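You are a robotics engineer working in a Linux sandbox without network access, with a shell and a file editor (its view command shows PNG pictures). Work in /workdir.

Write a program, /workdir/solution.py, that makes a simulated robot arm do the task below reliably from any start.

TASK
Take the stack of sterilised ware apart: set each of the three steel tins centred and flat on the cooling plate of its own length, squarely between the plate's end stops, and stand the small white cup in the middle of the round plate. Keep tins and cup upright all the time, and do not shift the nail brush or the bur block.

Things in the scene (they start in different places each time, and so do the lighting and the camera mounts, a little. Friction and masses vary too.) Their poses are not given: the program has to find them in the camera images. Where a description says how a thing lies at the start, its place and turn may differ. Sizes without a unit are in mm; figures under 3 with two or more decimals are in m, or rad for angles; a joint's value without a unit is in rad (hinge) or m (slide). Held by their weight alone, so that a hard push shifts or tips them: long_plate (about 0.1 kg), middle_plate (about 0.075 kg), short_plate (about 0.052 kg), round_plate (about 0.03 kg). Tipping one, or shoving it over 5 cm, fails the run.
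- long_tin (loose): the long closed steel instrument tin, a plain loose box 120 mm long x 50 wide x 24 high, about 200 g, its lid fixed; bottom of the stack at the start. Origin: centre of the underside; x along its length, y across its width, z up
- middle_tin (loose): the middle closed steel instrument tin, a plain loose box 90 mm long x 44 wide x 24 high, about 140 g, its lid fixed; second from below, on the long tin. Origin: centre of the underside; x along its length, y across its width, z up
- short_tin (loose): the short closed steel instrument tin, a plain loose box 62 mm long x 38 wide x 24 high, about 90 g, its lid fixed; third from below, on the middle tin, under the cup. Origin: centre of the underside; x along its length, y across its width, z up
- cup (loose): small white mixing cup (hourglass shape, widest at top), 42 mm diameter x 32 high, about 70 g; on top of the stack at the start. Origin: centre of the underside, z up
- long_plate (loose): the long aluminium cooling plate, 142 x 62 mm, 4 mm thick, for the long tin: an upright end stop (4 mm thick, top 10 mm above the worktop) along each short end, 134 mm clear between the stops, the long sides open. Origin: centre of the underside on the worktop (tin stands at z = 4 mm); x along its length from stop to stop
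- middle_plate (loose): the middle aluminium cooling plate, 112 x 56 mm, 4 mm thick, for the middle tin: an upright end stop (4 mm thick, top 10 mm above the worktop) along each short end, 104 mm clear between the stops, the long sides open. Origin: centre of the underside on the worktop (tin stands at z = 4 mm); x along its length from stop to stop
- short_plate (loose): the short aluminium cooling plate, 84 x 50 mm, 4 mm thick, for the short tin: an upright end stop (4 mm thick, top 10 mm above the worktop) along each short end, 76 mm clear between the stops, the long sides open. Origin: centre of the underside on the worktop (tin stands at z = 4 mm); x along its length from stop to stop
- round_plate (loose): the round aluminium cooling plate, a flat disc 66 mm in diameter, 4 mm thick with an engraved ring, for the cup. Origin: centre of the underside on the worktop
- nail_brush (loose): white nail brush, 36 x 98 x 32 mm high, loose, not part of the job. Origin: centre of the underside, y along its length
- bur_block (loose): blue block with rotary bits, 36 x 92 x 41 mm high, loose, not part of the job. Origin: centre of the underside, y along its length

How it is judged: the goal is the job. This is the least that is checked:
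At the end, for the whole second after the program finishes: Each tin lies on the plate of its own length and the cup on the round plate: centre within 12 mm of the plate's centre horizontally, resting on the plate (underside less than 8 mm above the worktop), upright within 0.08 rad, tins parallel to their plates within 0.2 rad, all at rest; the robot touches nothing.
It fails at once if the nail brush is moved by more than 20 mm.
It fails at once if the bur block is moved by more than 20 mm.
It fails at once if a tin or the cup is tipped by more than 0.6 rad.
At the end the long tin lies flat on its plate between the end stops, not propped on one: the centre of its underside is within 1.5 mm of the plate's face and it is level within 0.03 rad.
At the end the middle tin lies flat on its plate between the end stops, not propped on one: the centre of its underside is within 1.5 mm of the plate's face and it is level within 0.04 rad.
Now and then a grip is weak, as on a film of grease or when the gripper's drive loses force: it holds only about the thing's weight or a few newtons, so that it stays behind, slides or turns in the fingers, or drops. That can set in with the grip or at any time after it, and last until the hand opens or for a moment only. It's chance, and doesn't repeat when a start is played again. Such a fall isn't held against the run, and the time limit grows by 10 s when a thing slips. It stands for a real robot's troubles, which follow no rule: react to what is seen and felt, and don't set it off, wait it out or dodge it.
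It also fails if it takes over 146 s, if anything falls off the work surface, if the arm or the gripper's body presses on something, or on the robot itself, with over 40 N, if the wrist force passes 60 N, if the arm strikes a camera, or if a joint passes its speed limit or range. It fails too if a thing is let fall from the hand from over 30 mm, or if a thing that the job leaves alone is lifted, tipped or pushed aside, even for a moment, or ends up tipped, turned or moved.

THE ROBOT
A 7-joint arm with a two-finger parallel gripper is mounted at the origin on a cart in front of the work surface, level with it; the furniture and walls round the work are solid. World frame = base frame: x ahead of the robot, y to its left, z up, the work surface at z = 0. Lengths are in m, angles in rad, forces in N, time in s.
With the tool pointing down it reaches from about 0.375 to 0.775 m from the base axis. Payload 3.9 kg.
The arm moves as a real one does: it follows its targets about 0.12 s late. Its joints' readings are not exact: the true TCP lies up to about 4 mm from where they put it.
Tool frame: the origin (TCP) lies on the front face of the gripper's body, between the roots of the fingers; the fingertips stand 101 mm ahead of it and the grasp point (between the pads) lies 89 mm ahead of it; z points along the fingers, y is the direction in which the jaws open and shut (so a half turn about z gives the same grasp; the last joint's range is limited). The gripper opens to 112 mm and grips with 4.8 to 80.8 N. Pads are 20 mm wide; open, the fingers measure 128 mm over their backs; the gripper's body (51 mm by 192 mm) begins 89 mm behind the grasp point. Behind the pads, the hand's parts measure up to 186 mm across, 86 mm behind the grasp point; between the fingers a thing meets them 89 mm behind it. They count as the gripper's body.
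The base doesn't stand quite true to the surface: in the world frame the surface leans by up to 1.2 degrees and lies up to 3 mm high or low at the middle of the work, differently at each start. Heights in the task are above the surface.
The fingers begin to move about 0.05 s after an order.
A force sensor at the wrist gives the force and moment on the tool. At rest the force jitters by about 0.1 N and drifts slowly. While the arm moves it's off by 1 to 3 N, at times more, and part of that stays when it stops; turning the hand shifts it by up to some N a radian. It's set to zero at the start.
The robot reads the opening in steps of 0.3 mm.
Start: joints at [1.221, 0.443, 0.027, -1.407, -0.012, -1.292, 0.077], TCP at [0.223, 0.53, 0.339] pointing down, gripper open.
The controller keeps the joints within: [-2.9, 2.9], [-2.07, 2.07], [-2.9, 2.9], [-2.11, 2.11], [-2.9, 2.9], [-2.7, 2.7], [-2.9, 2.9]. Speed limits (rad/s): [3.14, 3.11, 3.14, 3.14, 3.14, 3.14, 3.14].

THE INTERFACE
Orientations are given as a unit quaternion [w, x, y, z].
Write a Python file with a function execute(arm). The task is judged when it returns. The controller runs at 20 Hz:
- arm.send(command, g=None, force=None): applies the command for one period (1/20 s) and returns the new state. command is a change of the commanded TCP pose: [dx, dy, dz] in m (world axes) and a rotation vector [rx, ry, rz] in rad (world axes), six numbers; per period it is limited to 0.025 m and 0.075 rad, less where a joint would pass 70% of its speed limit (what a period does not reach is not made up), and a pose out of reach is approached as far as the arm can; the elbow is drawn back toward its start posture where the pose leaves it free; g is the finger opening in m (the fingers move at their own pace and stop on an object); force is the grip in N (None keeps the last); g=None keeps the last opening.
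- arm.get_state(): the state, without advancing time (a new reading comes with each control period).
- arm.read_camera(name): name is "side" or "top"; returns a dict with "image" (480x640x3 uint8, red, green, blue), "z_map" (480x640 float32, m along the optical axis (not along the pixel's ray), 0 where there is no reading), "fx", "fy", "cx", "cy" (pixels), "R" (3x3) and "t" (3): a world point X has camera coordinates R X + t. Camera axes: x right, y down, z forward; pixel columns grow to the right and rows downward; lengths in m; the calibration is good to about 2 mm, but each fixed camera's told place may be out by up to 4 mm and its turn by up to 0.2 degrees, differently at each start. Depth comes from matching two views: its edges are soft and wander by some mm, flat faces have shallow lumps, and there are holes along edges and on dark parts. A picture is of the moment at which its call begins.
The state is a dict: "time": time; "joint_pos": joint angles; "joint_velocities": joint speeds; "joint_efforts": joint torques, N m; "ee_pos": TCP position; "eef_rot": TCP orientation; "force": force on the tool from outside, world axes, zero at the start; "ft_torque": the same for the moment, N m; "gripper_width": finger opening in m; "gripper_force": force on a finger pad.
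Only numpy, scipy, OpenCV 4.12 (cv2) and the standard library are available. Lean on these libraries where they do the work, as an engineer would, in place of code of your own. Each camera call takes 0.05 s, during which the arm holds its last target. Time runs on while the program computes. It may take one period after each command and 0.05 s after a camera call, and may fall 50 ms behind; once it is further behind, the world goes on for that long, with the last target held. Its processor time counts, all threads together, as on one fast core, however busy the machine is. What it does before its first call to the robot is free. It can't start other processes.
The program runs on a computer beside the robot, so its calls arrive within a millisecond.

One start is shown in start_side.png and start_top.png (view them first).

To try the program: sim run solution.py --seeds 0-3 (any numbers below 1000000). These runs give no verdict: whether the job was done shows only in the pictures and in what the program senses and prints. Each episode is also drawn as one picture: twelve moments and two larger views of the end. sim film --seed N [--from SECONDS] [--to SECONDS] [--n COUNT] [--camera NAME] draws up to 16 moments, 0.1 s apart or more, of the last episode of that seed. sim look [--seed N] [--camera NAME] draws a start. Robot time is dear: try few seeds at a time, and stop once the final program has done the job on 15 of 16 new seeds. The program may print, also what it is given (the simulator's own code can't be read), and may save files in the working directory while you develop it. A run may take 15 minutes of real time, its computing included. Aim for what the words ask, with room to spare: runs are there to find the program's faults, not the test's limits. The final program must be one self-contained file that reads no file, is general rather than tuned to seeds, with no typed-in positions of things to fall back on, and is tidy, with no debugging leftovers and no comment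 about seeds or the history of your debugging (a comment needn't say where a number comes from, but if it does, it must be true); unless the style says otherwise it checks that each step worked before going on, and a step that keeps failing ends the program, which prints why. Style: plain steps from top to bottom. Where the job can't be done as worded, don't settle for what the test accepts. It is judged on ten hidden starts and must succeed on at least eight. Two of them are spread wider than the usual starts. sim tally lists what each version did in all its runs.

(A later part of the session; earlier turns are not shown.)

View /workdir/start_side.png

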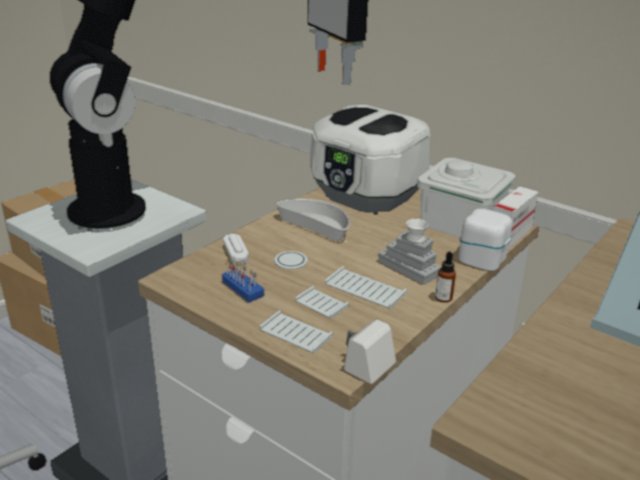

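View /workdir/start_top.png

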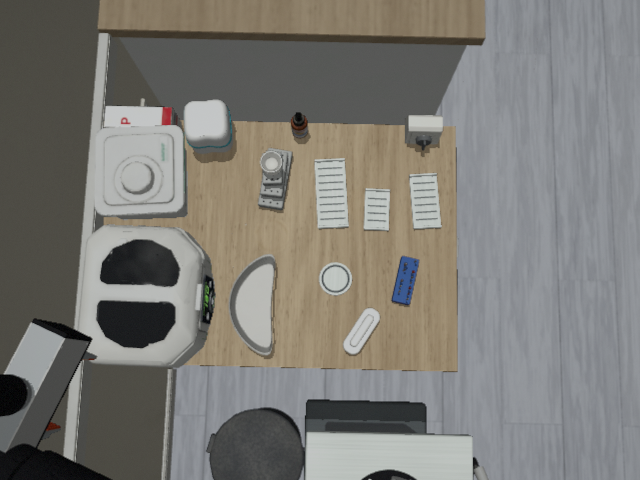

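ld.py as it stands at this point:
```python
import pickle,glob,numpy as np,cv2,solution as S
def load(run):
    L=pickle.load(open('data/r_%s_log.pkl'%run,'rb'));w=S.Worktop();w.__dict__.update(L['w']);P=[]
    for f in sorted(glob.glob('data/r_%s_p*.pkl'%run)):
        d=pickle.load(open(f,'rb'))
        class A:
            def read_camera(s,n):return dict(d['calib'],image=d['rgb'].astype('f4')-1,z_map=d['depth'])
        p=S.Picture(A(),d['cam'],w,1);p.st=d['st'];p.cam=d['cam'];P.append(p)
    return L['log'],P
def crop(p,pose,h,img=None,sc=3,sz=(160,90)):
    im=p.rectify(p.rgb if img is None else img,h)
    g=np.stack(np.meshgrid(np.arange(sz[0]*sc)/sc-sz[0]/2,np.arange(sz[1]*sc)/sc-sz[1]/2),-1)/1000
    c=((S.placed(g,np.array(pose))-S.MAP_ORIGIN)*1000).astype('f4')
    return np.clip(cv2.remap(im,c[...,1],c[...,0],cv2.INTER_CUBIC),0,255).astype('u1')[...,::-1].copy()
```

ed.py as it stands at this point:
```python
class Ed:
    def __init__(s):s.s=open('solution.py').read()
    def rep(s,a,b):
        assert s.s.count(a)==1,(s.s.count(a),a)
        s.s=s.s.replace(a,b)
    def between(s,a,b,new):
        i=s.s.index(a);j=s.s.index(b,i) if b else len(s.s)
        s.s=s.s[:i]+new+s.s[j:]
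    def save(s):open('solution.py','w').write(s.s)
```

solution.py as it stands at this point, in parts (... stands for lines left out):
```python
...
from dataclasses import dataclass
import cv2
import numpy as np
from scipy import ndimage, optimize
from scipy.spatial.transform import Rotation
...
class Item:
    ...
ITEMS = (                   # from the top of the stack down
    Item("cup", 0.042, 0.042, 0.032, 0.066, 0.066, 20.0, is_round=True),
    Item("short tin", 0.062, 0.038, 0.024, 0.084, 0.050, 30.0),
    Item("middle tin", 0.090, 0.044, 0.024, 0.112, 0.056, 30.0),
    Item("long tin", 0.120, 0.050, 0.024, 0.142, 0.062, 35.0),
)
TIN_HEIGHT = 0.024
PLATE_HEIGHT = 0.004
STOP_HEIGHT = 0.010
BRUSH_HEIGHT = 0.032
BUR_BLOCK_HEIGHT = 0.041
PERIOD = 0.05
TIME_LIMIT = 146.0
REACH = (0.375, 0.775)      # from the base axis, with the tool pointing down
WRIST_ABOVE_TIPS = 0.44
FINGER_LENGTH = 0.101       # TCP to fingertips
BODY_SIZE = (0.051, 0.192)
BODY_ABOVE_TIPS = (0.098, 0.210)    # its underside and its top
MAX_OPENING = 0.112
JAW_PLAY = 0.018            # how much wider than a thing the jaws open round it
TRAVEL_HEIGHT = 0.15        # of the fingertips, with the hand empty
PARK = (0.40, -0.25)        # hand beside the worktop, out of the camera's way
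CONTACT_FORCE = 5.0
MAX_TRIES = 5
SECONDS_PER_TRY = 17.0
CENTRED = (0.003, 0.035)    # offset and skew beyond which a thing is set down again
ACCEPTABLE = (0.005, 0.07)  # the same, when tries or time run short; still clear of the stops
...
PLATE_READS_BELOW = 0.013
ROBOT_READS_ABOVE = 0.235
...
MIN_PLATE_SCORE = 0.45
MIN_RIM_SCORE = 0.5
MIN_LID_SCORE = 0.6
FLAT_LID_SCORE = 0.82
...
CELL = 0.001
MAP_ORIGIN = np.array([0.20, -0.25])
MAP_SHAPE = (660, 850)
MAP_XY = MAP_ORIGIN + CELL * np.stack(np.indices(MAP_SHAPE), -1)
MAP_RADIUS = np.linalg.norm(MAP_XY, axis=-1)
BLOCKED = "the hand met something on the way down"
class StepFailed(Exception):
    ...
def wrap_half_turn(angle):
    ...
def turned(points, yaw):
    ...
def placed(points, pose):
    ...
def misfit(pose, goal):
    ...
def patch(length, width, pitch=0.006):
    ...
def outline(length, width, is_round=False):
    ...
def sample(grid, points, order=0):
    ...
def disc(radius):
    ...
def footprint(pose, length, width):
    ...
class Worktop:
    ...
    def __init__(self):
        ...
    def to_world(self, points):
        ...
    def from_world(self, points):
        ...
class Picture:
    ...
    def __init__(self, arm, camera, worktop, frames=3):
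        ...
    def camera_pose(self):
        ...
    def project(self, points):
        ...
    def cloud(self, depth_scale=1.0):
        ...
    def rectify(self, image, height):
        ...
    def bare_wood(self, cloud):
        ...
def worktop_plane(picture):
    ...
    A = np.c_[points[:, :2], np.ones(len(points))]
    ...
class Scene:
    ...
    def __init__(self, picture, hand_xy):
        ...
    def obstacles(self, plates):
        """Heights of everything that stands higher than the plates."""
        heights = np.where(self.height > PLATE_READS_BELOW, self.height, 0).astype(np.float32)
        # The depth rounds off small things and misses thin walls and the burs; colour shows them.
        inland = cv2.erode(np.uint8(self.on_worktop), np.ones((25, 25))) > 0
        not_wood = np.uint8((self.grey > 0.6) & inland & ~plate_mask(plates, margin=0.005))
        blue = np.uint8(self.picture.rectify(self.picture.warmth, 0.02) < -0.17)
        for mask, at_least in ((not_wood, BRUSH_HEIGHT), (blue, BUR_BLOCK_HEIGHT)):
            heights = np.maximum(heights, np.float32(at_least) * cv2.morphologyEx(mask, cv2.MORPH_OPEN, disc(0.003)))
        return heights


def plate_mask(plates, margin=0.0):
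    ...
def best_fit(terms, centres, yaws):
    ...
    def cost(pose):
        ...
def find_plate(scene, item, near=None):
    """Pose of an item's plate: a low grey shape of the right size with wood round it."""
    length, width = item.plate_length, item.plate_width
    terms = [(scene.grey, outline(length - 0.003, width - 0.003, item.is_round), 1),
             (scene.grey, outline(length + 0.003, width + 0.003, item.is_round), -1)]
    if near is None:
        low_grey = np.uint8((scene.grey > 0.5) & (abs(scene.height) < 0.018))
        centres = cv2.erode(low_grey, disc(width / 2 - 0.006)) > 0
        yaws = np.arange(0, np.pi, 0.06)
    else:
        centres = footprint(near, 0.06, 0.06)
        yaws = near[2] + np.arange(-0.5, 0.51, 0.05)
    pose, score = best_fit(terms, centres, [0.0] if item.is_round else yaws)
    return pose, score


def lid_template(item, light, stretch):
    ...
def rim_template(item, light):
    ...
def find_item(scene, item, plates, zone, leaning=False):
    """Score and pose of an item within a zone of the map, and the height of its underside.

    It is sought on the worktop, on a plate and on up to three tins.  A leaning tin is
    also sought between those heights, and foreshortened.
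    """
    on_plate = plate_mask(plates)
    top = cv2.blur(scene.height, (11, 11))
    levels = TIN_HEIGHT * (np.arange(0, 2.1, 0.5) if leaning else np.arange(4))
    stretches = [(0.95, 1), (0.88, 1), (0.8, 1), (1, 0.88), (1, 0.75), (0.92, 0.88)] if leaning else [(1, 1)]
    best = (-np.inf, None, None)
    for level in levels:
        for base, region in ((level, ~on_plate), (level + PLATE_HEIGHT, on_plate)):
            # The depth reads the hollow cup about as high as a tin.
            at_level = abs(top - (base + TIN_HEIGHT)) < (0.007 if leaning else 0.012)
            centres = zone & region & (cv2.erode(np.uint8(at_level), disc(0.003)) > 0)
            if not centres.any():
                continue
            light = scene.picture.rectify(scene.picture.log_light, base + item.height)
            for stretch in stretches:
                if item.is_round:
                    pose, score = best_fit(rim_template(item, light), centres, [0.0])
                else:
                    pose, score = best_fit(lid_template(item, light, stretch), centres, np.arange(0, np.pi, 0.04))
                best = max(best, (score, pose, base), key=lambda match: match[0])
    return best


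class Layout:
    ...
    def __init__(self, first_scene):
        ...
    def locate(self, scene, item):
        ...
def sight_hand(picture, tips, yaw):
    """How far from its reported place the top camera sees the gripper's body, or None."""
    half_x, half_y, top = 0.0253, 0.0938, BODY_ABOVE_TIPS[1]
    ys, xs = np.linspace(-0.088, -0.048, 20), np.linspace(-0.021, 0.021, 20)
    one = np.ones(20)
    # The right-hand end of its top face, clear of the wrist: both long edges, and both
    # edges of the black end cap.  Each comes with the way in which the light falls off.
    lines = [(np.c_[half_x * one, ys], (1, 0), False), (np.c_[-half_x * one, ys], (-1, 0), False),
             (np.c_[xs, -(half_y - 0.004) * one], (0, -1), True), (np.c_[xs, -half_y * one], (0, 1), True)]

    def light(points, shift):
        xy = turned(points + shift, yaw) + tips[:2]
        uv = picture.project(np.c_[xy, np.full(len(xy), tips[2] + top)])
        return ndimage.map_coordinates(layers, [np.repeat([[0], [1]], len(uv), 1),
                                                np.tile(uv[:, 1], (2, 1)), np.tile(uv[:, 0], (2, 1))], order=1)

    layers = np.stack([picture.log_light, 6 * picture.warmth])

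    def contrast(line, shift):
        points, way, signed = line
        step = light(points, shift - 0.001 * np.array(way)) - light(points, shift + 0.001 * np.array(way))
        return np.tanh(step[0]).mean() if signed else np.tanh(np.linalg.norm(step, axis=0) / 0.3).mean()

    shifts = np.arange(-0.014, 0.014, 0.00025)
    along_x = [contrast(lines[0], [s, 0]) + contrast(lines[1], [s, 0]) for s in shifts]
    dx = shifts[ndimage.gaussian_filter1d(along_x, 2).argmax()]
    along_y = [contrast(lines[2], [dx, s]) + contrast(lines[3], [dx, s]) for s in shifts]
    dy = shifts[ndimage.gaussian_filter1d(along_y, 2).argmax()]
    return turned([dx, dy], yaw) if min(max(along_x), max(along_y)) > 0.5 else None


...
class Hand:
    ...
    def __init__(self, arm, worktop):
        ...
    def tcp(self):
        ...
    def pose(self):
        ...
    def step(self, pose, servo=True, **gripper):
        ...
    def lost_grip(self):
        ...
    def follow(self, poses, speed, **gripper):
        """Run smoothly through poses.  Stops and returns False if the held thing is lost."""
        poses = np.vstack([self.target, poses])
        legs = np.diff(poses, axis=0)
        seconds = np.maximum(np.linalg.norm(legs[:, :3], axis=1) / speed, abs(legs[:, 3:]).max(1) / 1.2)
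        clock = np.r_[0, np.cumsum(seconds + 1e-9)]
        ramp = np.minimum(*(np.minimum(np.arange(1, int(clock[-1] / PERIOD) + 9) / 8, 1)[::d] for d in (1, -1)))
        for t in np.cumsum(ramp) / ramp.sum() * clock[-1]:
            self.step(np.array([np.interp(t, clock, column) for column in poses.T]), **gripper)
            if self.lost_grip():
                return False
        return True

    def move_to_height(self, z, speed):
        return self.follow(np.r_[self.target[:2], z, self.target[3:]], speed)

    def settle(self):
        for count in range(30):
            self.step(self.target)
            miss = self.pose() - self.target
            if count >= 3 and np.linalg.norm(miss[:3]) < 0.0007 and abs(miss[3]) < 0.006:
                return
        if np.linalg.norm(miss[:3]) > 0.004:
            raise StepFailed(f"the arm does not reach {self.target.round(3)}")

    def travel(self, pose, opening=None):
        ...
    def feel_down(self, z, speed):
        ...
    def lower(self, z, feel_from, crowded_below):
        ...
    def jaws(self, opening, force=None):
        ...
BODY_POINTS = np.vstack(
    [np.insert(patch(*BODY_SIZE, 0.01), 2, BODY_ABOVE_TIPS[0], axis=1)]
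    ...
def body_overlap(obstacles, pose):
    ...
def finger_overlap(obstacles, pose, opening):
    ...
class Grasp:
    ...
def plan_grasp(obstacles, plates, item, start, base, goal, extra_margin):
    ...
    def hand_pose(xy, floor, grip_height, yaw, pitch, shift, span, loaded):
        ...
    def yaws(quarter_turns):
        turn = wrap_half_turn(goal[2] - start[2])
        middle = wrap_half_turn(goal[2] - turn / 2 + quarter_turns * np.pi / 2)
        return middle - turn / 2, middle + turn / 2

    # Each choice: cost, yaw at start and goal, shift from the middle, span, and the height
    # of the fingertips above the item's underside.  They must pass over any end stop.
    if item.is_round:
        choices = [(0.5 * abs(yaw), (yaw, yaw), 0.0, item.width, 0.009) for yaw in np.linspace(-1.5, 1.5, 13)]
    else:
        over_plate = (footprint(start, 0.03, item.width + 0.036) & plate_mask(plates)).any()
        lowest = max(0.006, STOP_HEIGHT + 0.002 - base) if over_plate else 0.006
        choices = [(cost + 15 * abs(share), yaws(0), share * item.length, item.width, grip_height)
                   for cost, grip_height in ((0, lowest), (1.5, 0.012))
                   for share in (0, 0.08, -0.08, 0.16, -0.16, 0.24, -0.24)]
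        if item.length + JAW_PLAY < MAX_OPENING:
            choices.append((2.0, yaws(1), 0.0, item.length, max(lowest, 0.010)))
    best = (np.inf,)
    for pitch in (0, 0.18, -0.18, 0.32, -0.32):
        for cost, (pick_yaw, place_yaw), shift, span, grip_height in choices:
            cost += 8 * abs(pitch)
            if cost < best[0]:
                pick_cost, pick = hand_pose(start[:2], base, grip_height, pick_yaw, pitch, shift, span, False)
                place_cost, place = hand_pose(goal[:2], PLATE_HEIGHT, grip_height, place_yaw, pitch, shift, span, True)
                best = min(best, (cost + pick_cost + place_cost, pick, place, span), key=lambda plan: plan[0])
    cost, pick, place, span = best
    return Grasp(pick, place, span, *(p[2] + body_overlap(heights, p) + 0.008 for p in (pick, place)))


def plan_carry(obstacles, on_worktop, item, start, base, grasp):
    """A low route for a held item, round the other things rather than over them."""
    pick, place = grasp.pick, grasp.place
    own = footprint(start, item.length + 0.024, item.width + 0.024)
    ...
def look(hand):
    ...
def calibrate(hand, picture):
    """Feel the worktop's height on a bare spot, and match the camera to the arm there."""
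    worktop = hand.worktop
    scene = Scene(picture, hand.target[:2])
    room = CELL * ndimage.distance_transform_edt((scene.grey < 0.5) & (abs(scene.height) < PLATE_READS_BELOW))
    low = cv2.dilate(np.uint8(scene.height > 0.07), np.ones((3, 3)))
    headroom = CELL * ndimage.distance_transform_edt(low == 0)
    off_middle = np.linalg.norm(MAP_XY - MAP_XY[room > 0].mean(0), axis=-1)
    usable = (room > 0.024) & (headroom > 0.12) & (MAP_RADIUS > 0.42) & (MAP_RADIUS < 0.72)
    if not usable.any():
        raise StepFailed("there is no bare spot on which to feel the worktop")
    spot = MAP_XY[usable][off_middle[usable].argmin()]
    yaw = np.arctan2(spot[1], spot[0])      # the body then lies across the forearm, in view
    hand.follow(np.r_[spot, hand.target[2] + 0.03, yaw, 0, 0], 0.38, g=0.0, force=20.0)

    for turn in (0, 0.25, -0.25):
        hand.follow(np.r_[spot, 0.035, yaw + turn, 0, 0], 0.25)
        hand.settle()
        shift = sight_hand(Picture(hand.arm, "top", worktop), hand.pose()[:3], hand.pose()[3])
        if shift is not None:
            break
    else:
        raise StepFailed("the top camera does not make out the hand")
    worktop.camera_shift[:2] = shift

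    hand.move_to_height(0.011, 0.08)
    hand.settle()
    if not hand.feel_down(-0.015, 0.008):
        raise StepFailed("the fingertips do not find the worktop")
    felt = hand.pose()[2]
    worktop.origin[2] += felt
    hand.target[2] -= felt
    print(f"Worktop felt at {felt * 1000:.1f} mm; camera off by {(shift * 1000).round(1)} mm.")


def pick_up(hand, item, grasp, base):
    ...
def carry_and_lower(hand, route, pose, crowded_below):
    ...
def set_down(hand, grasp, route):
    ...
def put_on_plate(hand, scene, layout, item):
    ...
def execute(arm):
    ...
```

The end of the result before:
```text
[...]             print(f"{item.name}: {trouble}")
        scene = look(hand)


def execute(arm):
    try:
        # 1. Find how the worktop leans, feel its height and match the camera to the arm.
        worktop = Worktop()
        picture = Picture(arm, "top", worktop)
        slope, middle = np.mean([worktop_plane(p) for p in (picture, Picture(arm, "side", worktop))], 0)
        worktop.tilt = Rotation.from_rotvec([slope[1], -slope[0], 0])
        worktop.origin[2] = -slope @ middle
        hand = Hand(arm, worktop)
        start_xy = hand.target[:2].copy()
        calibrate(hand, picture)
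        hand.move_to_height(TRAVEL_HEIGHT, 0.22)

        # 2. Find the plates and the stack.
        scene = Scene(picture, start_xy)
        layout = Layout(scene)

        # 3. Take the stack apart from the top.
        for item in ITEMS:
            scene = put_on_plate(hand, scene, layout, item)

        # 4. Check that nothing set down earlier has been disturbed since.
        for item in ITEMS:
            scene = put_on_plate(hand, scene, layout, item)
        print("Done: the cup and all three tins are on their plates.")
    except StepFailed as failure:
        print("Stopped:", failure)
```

```bash
cd /workdir; cat > t12.py <<'E'
from ld import *
from multiprocessing import Pool
def go(run):
    log,P=load(run);L=S.Layout(S.Scene(P[0],(.22,.53)));out=[]
    for k,p in enumerate(P):
        if k in(1,2):continue
        sc=S.Scene(p,S.PARK if k else(.22,.53));top=cv2.blur(sc.height,(11,11))
        zone=L.on_stack|(L.open_worktop&(abs(sc.height-L.first_height)>.012))
        for i,it in enumerate(S.ITEMS):
            s,pose,b=S.find_item(sc,it,L.plates,zone)
            if s>(.5 if i==0 else .84):out.append((i,b,S.sample(top,[pose[:2]])[0]-b,s))
    return out
R=np.array(sum(Pool(4).map(go,[f[7:17] for f in sorted(glob.glob('data/r_*_log.pkl'))]),[]))
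for i in range(4):
    for hi in(0,1):
        r=R[(R[:,0]==i)&((R[:,1]>.01)==hi)]
        if len(r):print(i,hi,len(r),np.unique(r[:,1].round(3)),(np.percentile(r[:,2],[0,50,100])*1000).round(),r[:,3].min().round(2))
E
python3 t12.py
```

```text
0 0 73 [0.    0.004] [17. 20. 25.] 0.65
0 1 16 [0.072] [17. 22. 24.] 0.81
1 0 45 [0.004] [22. 26. 29.] 0.91
1 1 30 [0.048] [21. 27. 30.] 0.99
2 0 31 [0.    0.004] [23. 26. 33.] 0.85
2 1 14 [0.024] [23. 27. 29.] 0.98
3 0 31 [0.    0.004] [21. 26. 29.] 0.94
```

```bash
cd /workdir; python3 - <<'E'
from ed import Ed
e=Ed()
e.rep('''            # The depth reads the hollow cup about as high as a tin.
            at_level = abs(top - (base + TIN_HEIGHT)) <''','''            at_level = abs(top - (base + reads)) <''')
e.rep('''    levels = TIN_HEIGHT *''','''    reads = 0.021 if item.is_round else 0.026   # how tall the depth shows it; the cup is hollow
    levels = TIN_HEIGHT *''')
e.rep("hand.move_to_height(0.011, 0.08)","hand.move_to_height(0.014, 0.08)")
e.rep('''    low = cv2.dilate(np.uint8(scene.height > 0.07), np.ones((3, 3)))
    headroom = CELL * ndimage.distance_transform_edt(low == 0)
''','''    headroom = CELL * ndimage.distance_transform_edt(scene.height < 0.07)
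''')
e.rep('''            heights = np.maximum(heights, np.float32(at_least) * cv2.morphologyEx(mask, cv2.MORPH_OPEN, disc(0.003)))
''','''            solid = cv2.morphologyEx(mask, cv2.MORPH_OPEN, disc(0.003))
            heights = np.maximum(heights, np.float32(at_least) * solid)
''')
e.rep('''    pose, score = best_fit(terms, centres, [0.0] if item.is_round else yaws)
    return pose, score
''','''    return best_fit(terms, centres, [0.0] if item.is_round else yaws)
''')
e.rep('''axis=-1)


BLOCKED''','''axis=-1)

BLOCKED''')
e.rep('''    cost, pick, place, span = best
''','''    _, pick, place, span = best
''')
e.between("    def light(points, shift):","    def contrast",'''    layers = (picture.log_light, 6 * picture.warmth)

    def light(points, shift):
        xy = turned(points + shift, yaw) + tips[:2]
        u, v = picture.project(np.c_[xy, np.full(len(xy), tips[2] + top)]).T
        return np.array([ndimage.map_coordinates(layer, [v, u], order=1) for layer in layers])

''')
e.rep("edges of the black end cap.  Each comes with the way in which the light falls off.","edges of the black end cap.  Each comes with the direction across it, and whether\n    # the light is known to fall off in that direction.")
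e.rep('''        ramp = np.minimum(*(np.minimum(np.arange(1, int(clock[-1] / PERIOD) + 9) / 8, 1)[::d] for d in (1, -1)))
''','''        count = np.arange(1, int(clock[-1] / PERIOD) + 9)
        ramp = np.minimum(np.minimum(count, count[::-1]), 8)    # speed up and slow down over 8 periods
''')
e.rep("    def settle(self):\n",'    def settle(self):\n        """Wait until the hand has come to its target."""\n')
e.save()
E
sed -n 345,530p solution.py; sim run solution.py --seeds 100-104
```

```text
            light = scene.picture.rectify(scene.picture.log_light, base + item.height)
            for stretch in stretches:
                if item.is_round:
                    pose, score = best_fit(rim_template(item, light), centres, [0.0])
                else:
                    pose, score = best_fit(lid_template(item, light, stretch), centres, np.arange(0, np.pi, 0.04))
                best = max(best, (score, pose, base), key=lambda match: match[0])
    return best


class Layout:
    """Where the plates lie, and where the items can be."""

    def __init__(self, first_scene):
        self.plates = {}
        for item in ITEMS:
            self.plates[item], score = find_plate(first_scene, item)
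            if score < MIN_PLATE_SCORE:
                raise StepFailed(f"the {item.name}'s plate is not to be seen")
        self.first_height = first_scene.height
        in_reach = (MAP_RADIUS > REACH[0] - 0.03) & (MAP_RADIUS < REACH[1] + 0.02)
        score, cup, _ = find_item(first_scene, ITEMS[0], self.plates, in_reach & (self.first_height > 0.07))
        if score < MIN_RIM_SCORE:
            raise StepFailed("the stack is not to be seen")
        from_stack = np.linalg.norm(MAP_XY - cup[:2], axis=-1)
        lumps, _ = ndimage.label(self.first_height > PLATE_READS_BELOW)
        self.on_stack = (lumps == sample(lumps, [cup[:2]])[0]) & (from_stack < 0.07)
        furniture = np.uint8((self.first_height > 0.055) & (from_stack > 0.06))
        self.open_worktop = in_reach & first_scene.on_worktop & (cv2.dilate(furniture, disc(0.012)) == 0)

    def locate(self, scene, item):
        """Pose and underside height of an item, or None.  Follows its plate if that has shifted."""
        plate, score = find_plate(scene, item, near=self.plates[item])
        offset, skew = misfit(plate, self.plates[item])
        if score > MIN_PLATE_SCORE and (np.linalg.norm(offset) > 0.0015 or abs(skew) > 0.03):
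            print(f"{item.name}: its plate has shifted by {np.linalg.norm(offset) * 1000:.1f} mm")
            self.plates[item] = plate
        # An item is either still on the stack or somewhere where the heights have changed.
        zone = self.on_stack | (self.open_worktop & (abs(scene.height - self.first_height) > 0.012))
        score, pose, base = find_item(scene, item, self.plates, zone)
        if not item.is_round and score < FLAT_LID_SCORE:
            leaning = find_item(scene, item, self.plates, zone, leaning=True)
            if leaning[0] > score + 0.05:
                score, pose, base = leaning
        return (pose, base) if score > (MIN_RIM_SCORE if item.is_round else MIN_LID_SCORE) else None


def sight_hand(picture, tips, yaw):
    """How far from its reported place the top camera sees the gripper's body, or None."""
    half_x, half_y, top = 0.0253, 0.0938, BODY_ABOVE_TIPS[1]
    ys, xs = np.linspace(-0.088, -0.048, 20), np.linspace(-0.021, 0.021, 20)
    one = np.ones(20)
    # The right-hand end of its top face, clear of the wrist: both long edges, and both
    # edges of the black end cap.  Each comes with the direction across it, and whether
    # the light is known to fall off in that direction.
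    lines = [(np.c_[half_x * one, ys], (1, 0), False), (np.c_[-half_x * one, ys], (-1, 0), False),
             (np.c_[xs, -(half_y - 0.004) * one], (0, -1), True), (np.c_[xs, -half_y * one], (0, 1), True)]

    layers = (picture.log_light, 6 * picture.warmth)

    def light(points, shift):
        xy = turned(points + shift, yaw) + tips[:2]
        u, v = picture.project(np.c_[xy, np.full(len(xy), tips[2] + top)]).T
        return np.array([ndimage.map_coordinates(layer, [v, u], order=1) for layer in layers])

    def contrast(line, shift):
        points, way, signed = line
        step = light(points, shift - 0.001 * np.array(way)) - light(points, shift + 0.001 * np.array(way))
        return np.tanh(step[0]).mean() if signed else np.tanh(np.linalg.norm(step, axis=0) / 0.3).mean()

    shifts = np.arange(-0.014, 0.014, 0.00025)
    along_x = [contrast(lines[0], [s, 0]) + contrast(lines[1], [s, 0]) for s in shifts]
    dx = shifts[ndimage.gaussian_filter1d(along_x, 2).argmax()]
    along_y = [contrast(lines[2], [dx, s]) + contrast(lines[3], [dx, s]) for s in shifts]
    dy = shifts[ndimage.gaussian_filter1d(along_y, 2).argmax()]
    return turned([dx, dy], yaw) if min(max(along_x), max(along_y)) > 0.5 else None


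# ---------------------------------------------------------------- moving

class Hand:
    """Moves the fingertips.  A hand pose is [x, y, z, yaw, pitch, roll] in the worktop's
    frame; with all three angles 0 the tool points down and the jaws shut along y."""

    def __init__(self, arm, worktop):
        self.arm, self.worktop = arm, worktop
        self.state = arm.get_state()
        self.sent = [self.tcp()] * 4        # the latest TCP targets, oldest first
        self.target = self.pose()
        self.held_width = None

    def tcp(self):
        return np.array(self.state["ee_pos"]), Rotation.from_quat(self.state["eef_rot"], scalar_first=True)

    def pose(self):
        position, rotation = self.tcp()
        tips = self.worktop.from_world(position + rotation.apply([0, 0, FINGER_LENGTH]))
        upright = self.worktop.tilt.inv() * rotation * Rotation.from_euler("x", np.pi)
        return np.r_[tips, upright.as_euler("ZYX")]

    def step(self, pose, servo=True, **gripper):
        """One control period.  In slow moves a servo takes out what the arm is off beyond its delay."""
        rotation = self.worktop.tilt * Rotation.from_euler("ZYX", pose[3:] + [0, 0, np.pi])
        position = self.worktop.to_world(pose[:3]) - rotation.apply([0, 0, FINGER_LENGTH])
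        command = np.r_[position - self.sent[-1][0], (rotation * self.sent[-1][1].inv()).as_rotvec()]
        if servo and np.linalg.norm(position - self.sent[0][0]) < 0.008:
            now_position, now_rotation = self.tcp()
            due = 0.6 * self.sent[-3][0] + 0.4 * self.sent[-4][0]
            command[:3] += 0.12 * np.clip(due - now_position, -0.004, 0.004)
            command[3:] += 0.08 * np.clip((self.sent[-3][1] * now_rotation.inv()).as_rotvec(), -0.02, 0.02)
        self.state = self.arm.send(command, **gripper)
        self.sent = self.sent[1:] + [(position, rotation)]
        self.target = np.array(pose)

    def lost_grip(self):
        return self.held_width is not None and self.state["gripper_width"] < self.held_width / 2

    def follow(self, poses, speed, **gripper):
        """Run smoothly through poses.  Stops and returns False if the held thing is lost."""
        poses = np.vstack([self.target, poses])
        legs = np.diff(poses, axis=0)
        seconds = np.maximum(np.linalg.norm(legs[:, :3], axis=1) / speed, abs(legs[:, 3:]).max(1) / 1.2)
        clock = np.r_[0, np.cumsum(seconds + 1e-9)]
        count = np.arange(1, int(clock[-1] / PERIOD) + 9)
        ramp = np.minimum(np.minimum(count, count[::-1]), 8)    # speed up and slow down over 8 periods
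        for t in np.cumsum(ramp) / ramp.sum() * clock[-1]:
            self.step(np.array([np.interp(t, clock, column) for column in poses.T]), **gripper)
            if self.lost_grip():
                return False
        return True

    def move_to_height(self, z, speed):
        return self.follow(np.r_[self.target[:2], z, self.target[3:]], speed)

    def settle(self):
        """Wait until the hand has come to its target."""
        for count in range(30):
            self.step(self.target)
            miss = self.pose() - self.target
            if count >= 3 and np.linalg.norm(miss[:3]) < 0.0007 and abs(miss[3]) < 0.006:
                return
        if np.linalg.norm(miss[:3]) > 0.004:
            raise StepFailed(f"the arm does not reach {self.target.round(3)}")

    def travel(self, pose, opening=None):
        """Rise to the travel height and go, empty, to above a pose."""
        over = np.r_[pose[:2], max(pose[2], TRAVEL_HEIGHT), pose[3:]]
        if self.target[2] < TRAVEL_HEIGHT - 0.01:
            self.move_to_height(TRAVEL_HEIGHT, 0.22)
        self.follow(over, 0.38, g=opening)

    def feel_down(self, z, speed):
        """Lower to a height.  If something is in the way, rest lightly on it and return True."""
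        forces = [self.state["force"]] * 8
        pose, waited = self.target.copy(), 0
        while waited < 2 and not self.lost_grip():
            waited += pose[2] <= z
            pose[2] = max(z, pose[2] - speed * PERIOD)
            self.step(pose)
            forces.append(self.state["force"])
            unloaded = np.median(forces[-12:-3], axis=0)
            if np.linalg.norm(forces[-1] - unloaded) > CONTACT_FORCE:
                pose[2] = self.pose()[2]
                for _ in range(15):
                    push = self.state["force"][2] - unloaded[2]
                    pose[2] += 0.00002 * max(push, 0)
                    self.step(pose, servo=False)
                    if push < CONTACT_FORCE:
                        break
                return True
        return False

    def lower(self, z, feel_from, crowded_below):
        """Lower to a height: briskly at first, by feel from feel_from on, and slower
        still if the body has to pass something tall.  Returns True on contact."""
        crowded = crowded_below > z
        self.move_to_height(min(self.target[2], max(feel_from, crowded_below)), 0.15)
        self.settle()
        return self.feel_down(z, 0.012 if crowded else 0.016)

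    def jaws(self, opening, force=None):
        """Move the fingers until they come to rest; returns the opening."""
        widths = []
        while len(widths) < 5 or (np.ptp(widths[-3:]) > 0.0005 and len(widths) < 40):
            self.step(self.target, servo=False, g=opening, force=force)
            widths.append(self.state["gripper_width"])
seed 100: ran (66.43 s, 2.88 s of it while the program computed)
  peaks (forces smoothed over 0.04 s; joint_speed as a share of its limit): {'wrist_N': 32.39, 'joint_speed': 0.31}
  printed:
    Worktop felt at 0.0 mm; camera off by [-3.2 -8.3] mm.
    cup: in place, 0.3 mm and 0.000 rad off its plate's centre
    short tin: in place, 1.4 mm and 0.011 rad off its plate's centre
    middle tin: in place, 2.5 mm and 0.001 rad off its plate's centre
    long tin: in place, 2.0 mm and 0.003 rad off its plate's centre
    cup: in place, 0.3 mm and 0.000 rad off its plate's centre
    short tin: in place, 1.4 mm and 0.011 rad off its plate's centre
    middle tin: in place, 2.5 mm and 0.002 rad off its plate's centre
    long tin: in place, 2.0 mm and 0.003 rad off its plate's centre
    Done: the cup and all three tins are on their plates.
seed 101: ran (68.23 s, 2.88 s of it while the program computed)
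  peaks (forces smoothed over 0.04 s; joint_speed as a share of its limit): {'wrist_N': 29.0, 'joint_speed': 0.36}
  printed:
    Worktop felt at -1.0 mm; camera off by [-1.6 -1.6] mm.
    cup: in place, 0.6 mm and 0.000 rad off its plate's centre
    short tin: in place, 0.9 mm and 0.005 rad off its plate's centre
    middle tin: in place, 2.3 mm and 0.005 rad off its plate's centre
    long tin: in place, 1.1 mm and 0.000 rad off its plate's centre
    cup: in place, 0.6 mm and 0.000 rad off its plate's centre
    short tin: in place, 0.9 mm and 0.005 rad off its plate's centre
    middle tin: in place, 2.3 mm and 0.005 rad off its plate's centre
    long tin: in place, 1.1 mm and 0.000 rad off its plate's centre
    Done: the cup and all three tins are on their plates.
seed 102: ran (100.44 s, 3.89 s of it while the program computed)
  peaks (forces smoothed over 0.04 s; joint_speed as a share of its limit): {'wrist_N': 32.4, 'joint_speed': 0.3}
  printed:
    Worktop felt at -1.0 mm; camera off by [ 2.3 -0.1] mm.
    cup: 3.6 mm and 0.000 rad off its plate's centre, trying again
    cup: it seems to have shifted in the fingers, as it came to rest -5 mm off
    cup: 3.8 mm and 0.000 rad off its plate's centre, trying again
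    cup: in place, 1.7 mm and 0.000 rad off its plate's centre
    short tin: in place, 2.5 mm and 0.005 rad off its plate's centre
    middle tin: it seems to have shifted in the fingers, as it came to rest -5 mm off
    middle tin: its plate has shifted by 8.0 mm
    middle tin: in place, 1.8 mm and 0.007 rad off its plate's centre
    long tin: in place, 2.1 mm and 0.006 rad off its plate's centre
    cup: in place, 1.7 mm and 0.000 rad off its plate's centre
    short tin: in place, 2.6 mm and 0.005 rad off its plate's centre
    middle tin: in place, 1.8 mm and 0.007 rad off its plate's centre
    long tin: in place, 2.1 mm and 0.006 rad off its plate's centre
    Done: the cup and all three tins are on their plates.
seed 103: ran (69.8 s, 2.7 s of it while the program computed)
  peaks (forces smoothed over 0.04 s; joint_speed as a share of its limit): {'wrist_N': 26.15, 'joint_speed': 0.6}
  printed:
    Worktop felt at -1.5 mm; camera off by [-2.3  5.1] mm.
    cup: in place, 1.8 mm and 0.000 rad off its plate's centre
    short tin: in place, 2.0 mm and 0.006 rad off its plate's centre
    middle tin: in place, 1.8 mm and 0.005 rad off its plate's centre
    long tin: in place, 1.8 mm and 0.001 rad off its plate's centre
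    cup: in place, 1.8 mm and 0.000 rad off its plate's centre
    short tin: in place, 2.0 mm and 0.006 rad off its plate's centre
    middle tin: in place, 1.8 mm and 0.005 rad off its plate's centre
    long tin: in place, 1.8 mm and 0.001 rad off its plate's centre
    Done: the cup and all three tins are on their plates.
seed 104: ran (90.65 s, 3.25 s of it while the program computed)
  peaks (forces smoothed over 0.04 s; joint_speed as a share of its limit): {'wrist_N': 23.28, 'joint_speed': 0.34}
  printed:
    Worktop felt at -0.6 mm; camera off by [-5.7 -3.3] mm.
    cup: 3.6 mm and 0.000 rad off its plate's centre, trying again
    cup: in place, 1.3 mm and 0.000 rad off its plate's centre
    short tin: in place, 2.7 mm and 0.009 rad off its plate's centre
    middle tin: in place, 0.7 mm and 0.000 rad off its plate's centre
    long tin: it slipped out of the hand
    long tin: 148.6 mm and 0.684 rad off its plate's centre, trying again
    long tin: in place, 0.8 mm and 0.002 rad off its plate's centre
    cup: in place, 1.3 mm and 0.000 rad off its plate's centre
    short tin: in place, 2.6 mm and 0.009 rad off its plate's centre
    middle tin: in place, 0.7 mm and 0.000 rad off its plate's centre
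    long tin: in place, 0.8 mm and 0.002 rad off its plate's centre
    Done: the cup and all three tins are on their plates.
seed 100 drawn, picture: /workdir/pics/film_36_100.png
seed 101 drawn, picture: /workdir/pics/film_36_101.png
seed 102 drawn, picture: /workdir/pics/film_36_102.png
seed 103 drawn, picture: /workdir/pics/film_36_103.png
seed 104 drawn, picture: /workdir/pics/film_36_104.png
5 run
```

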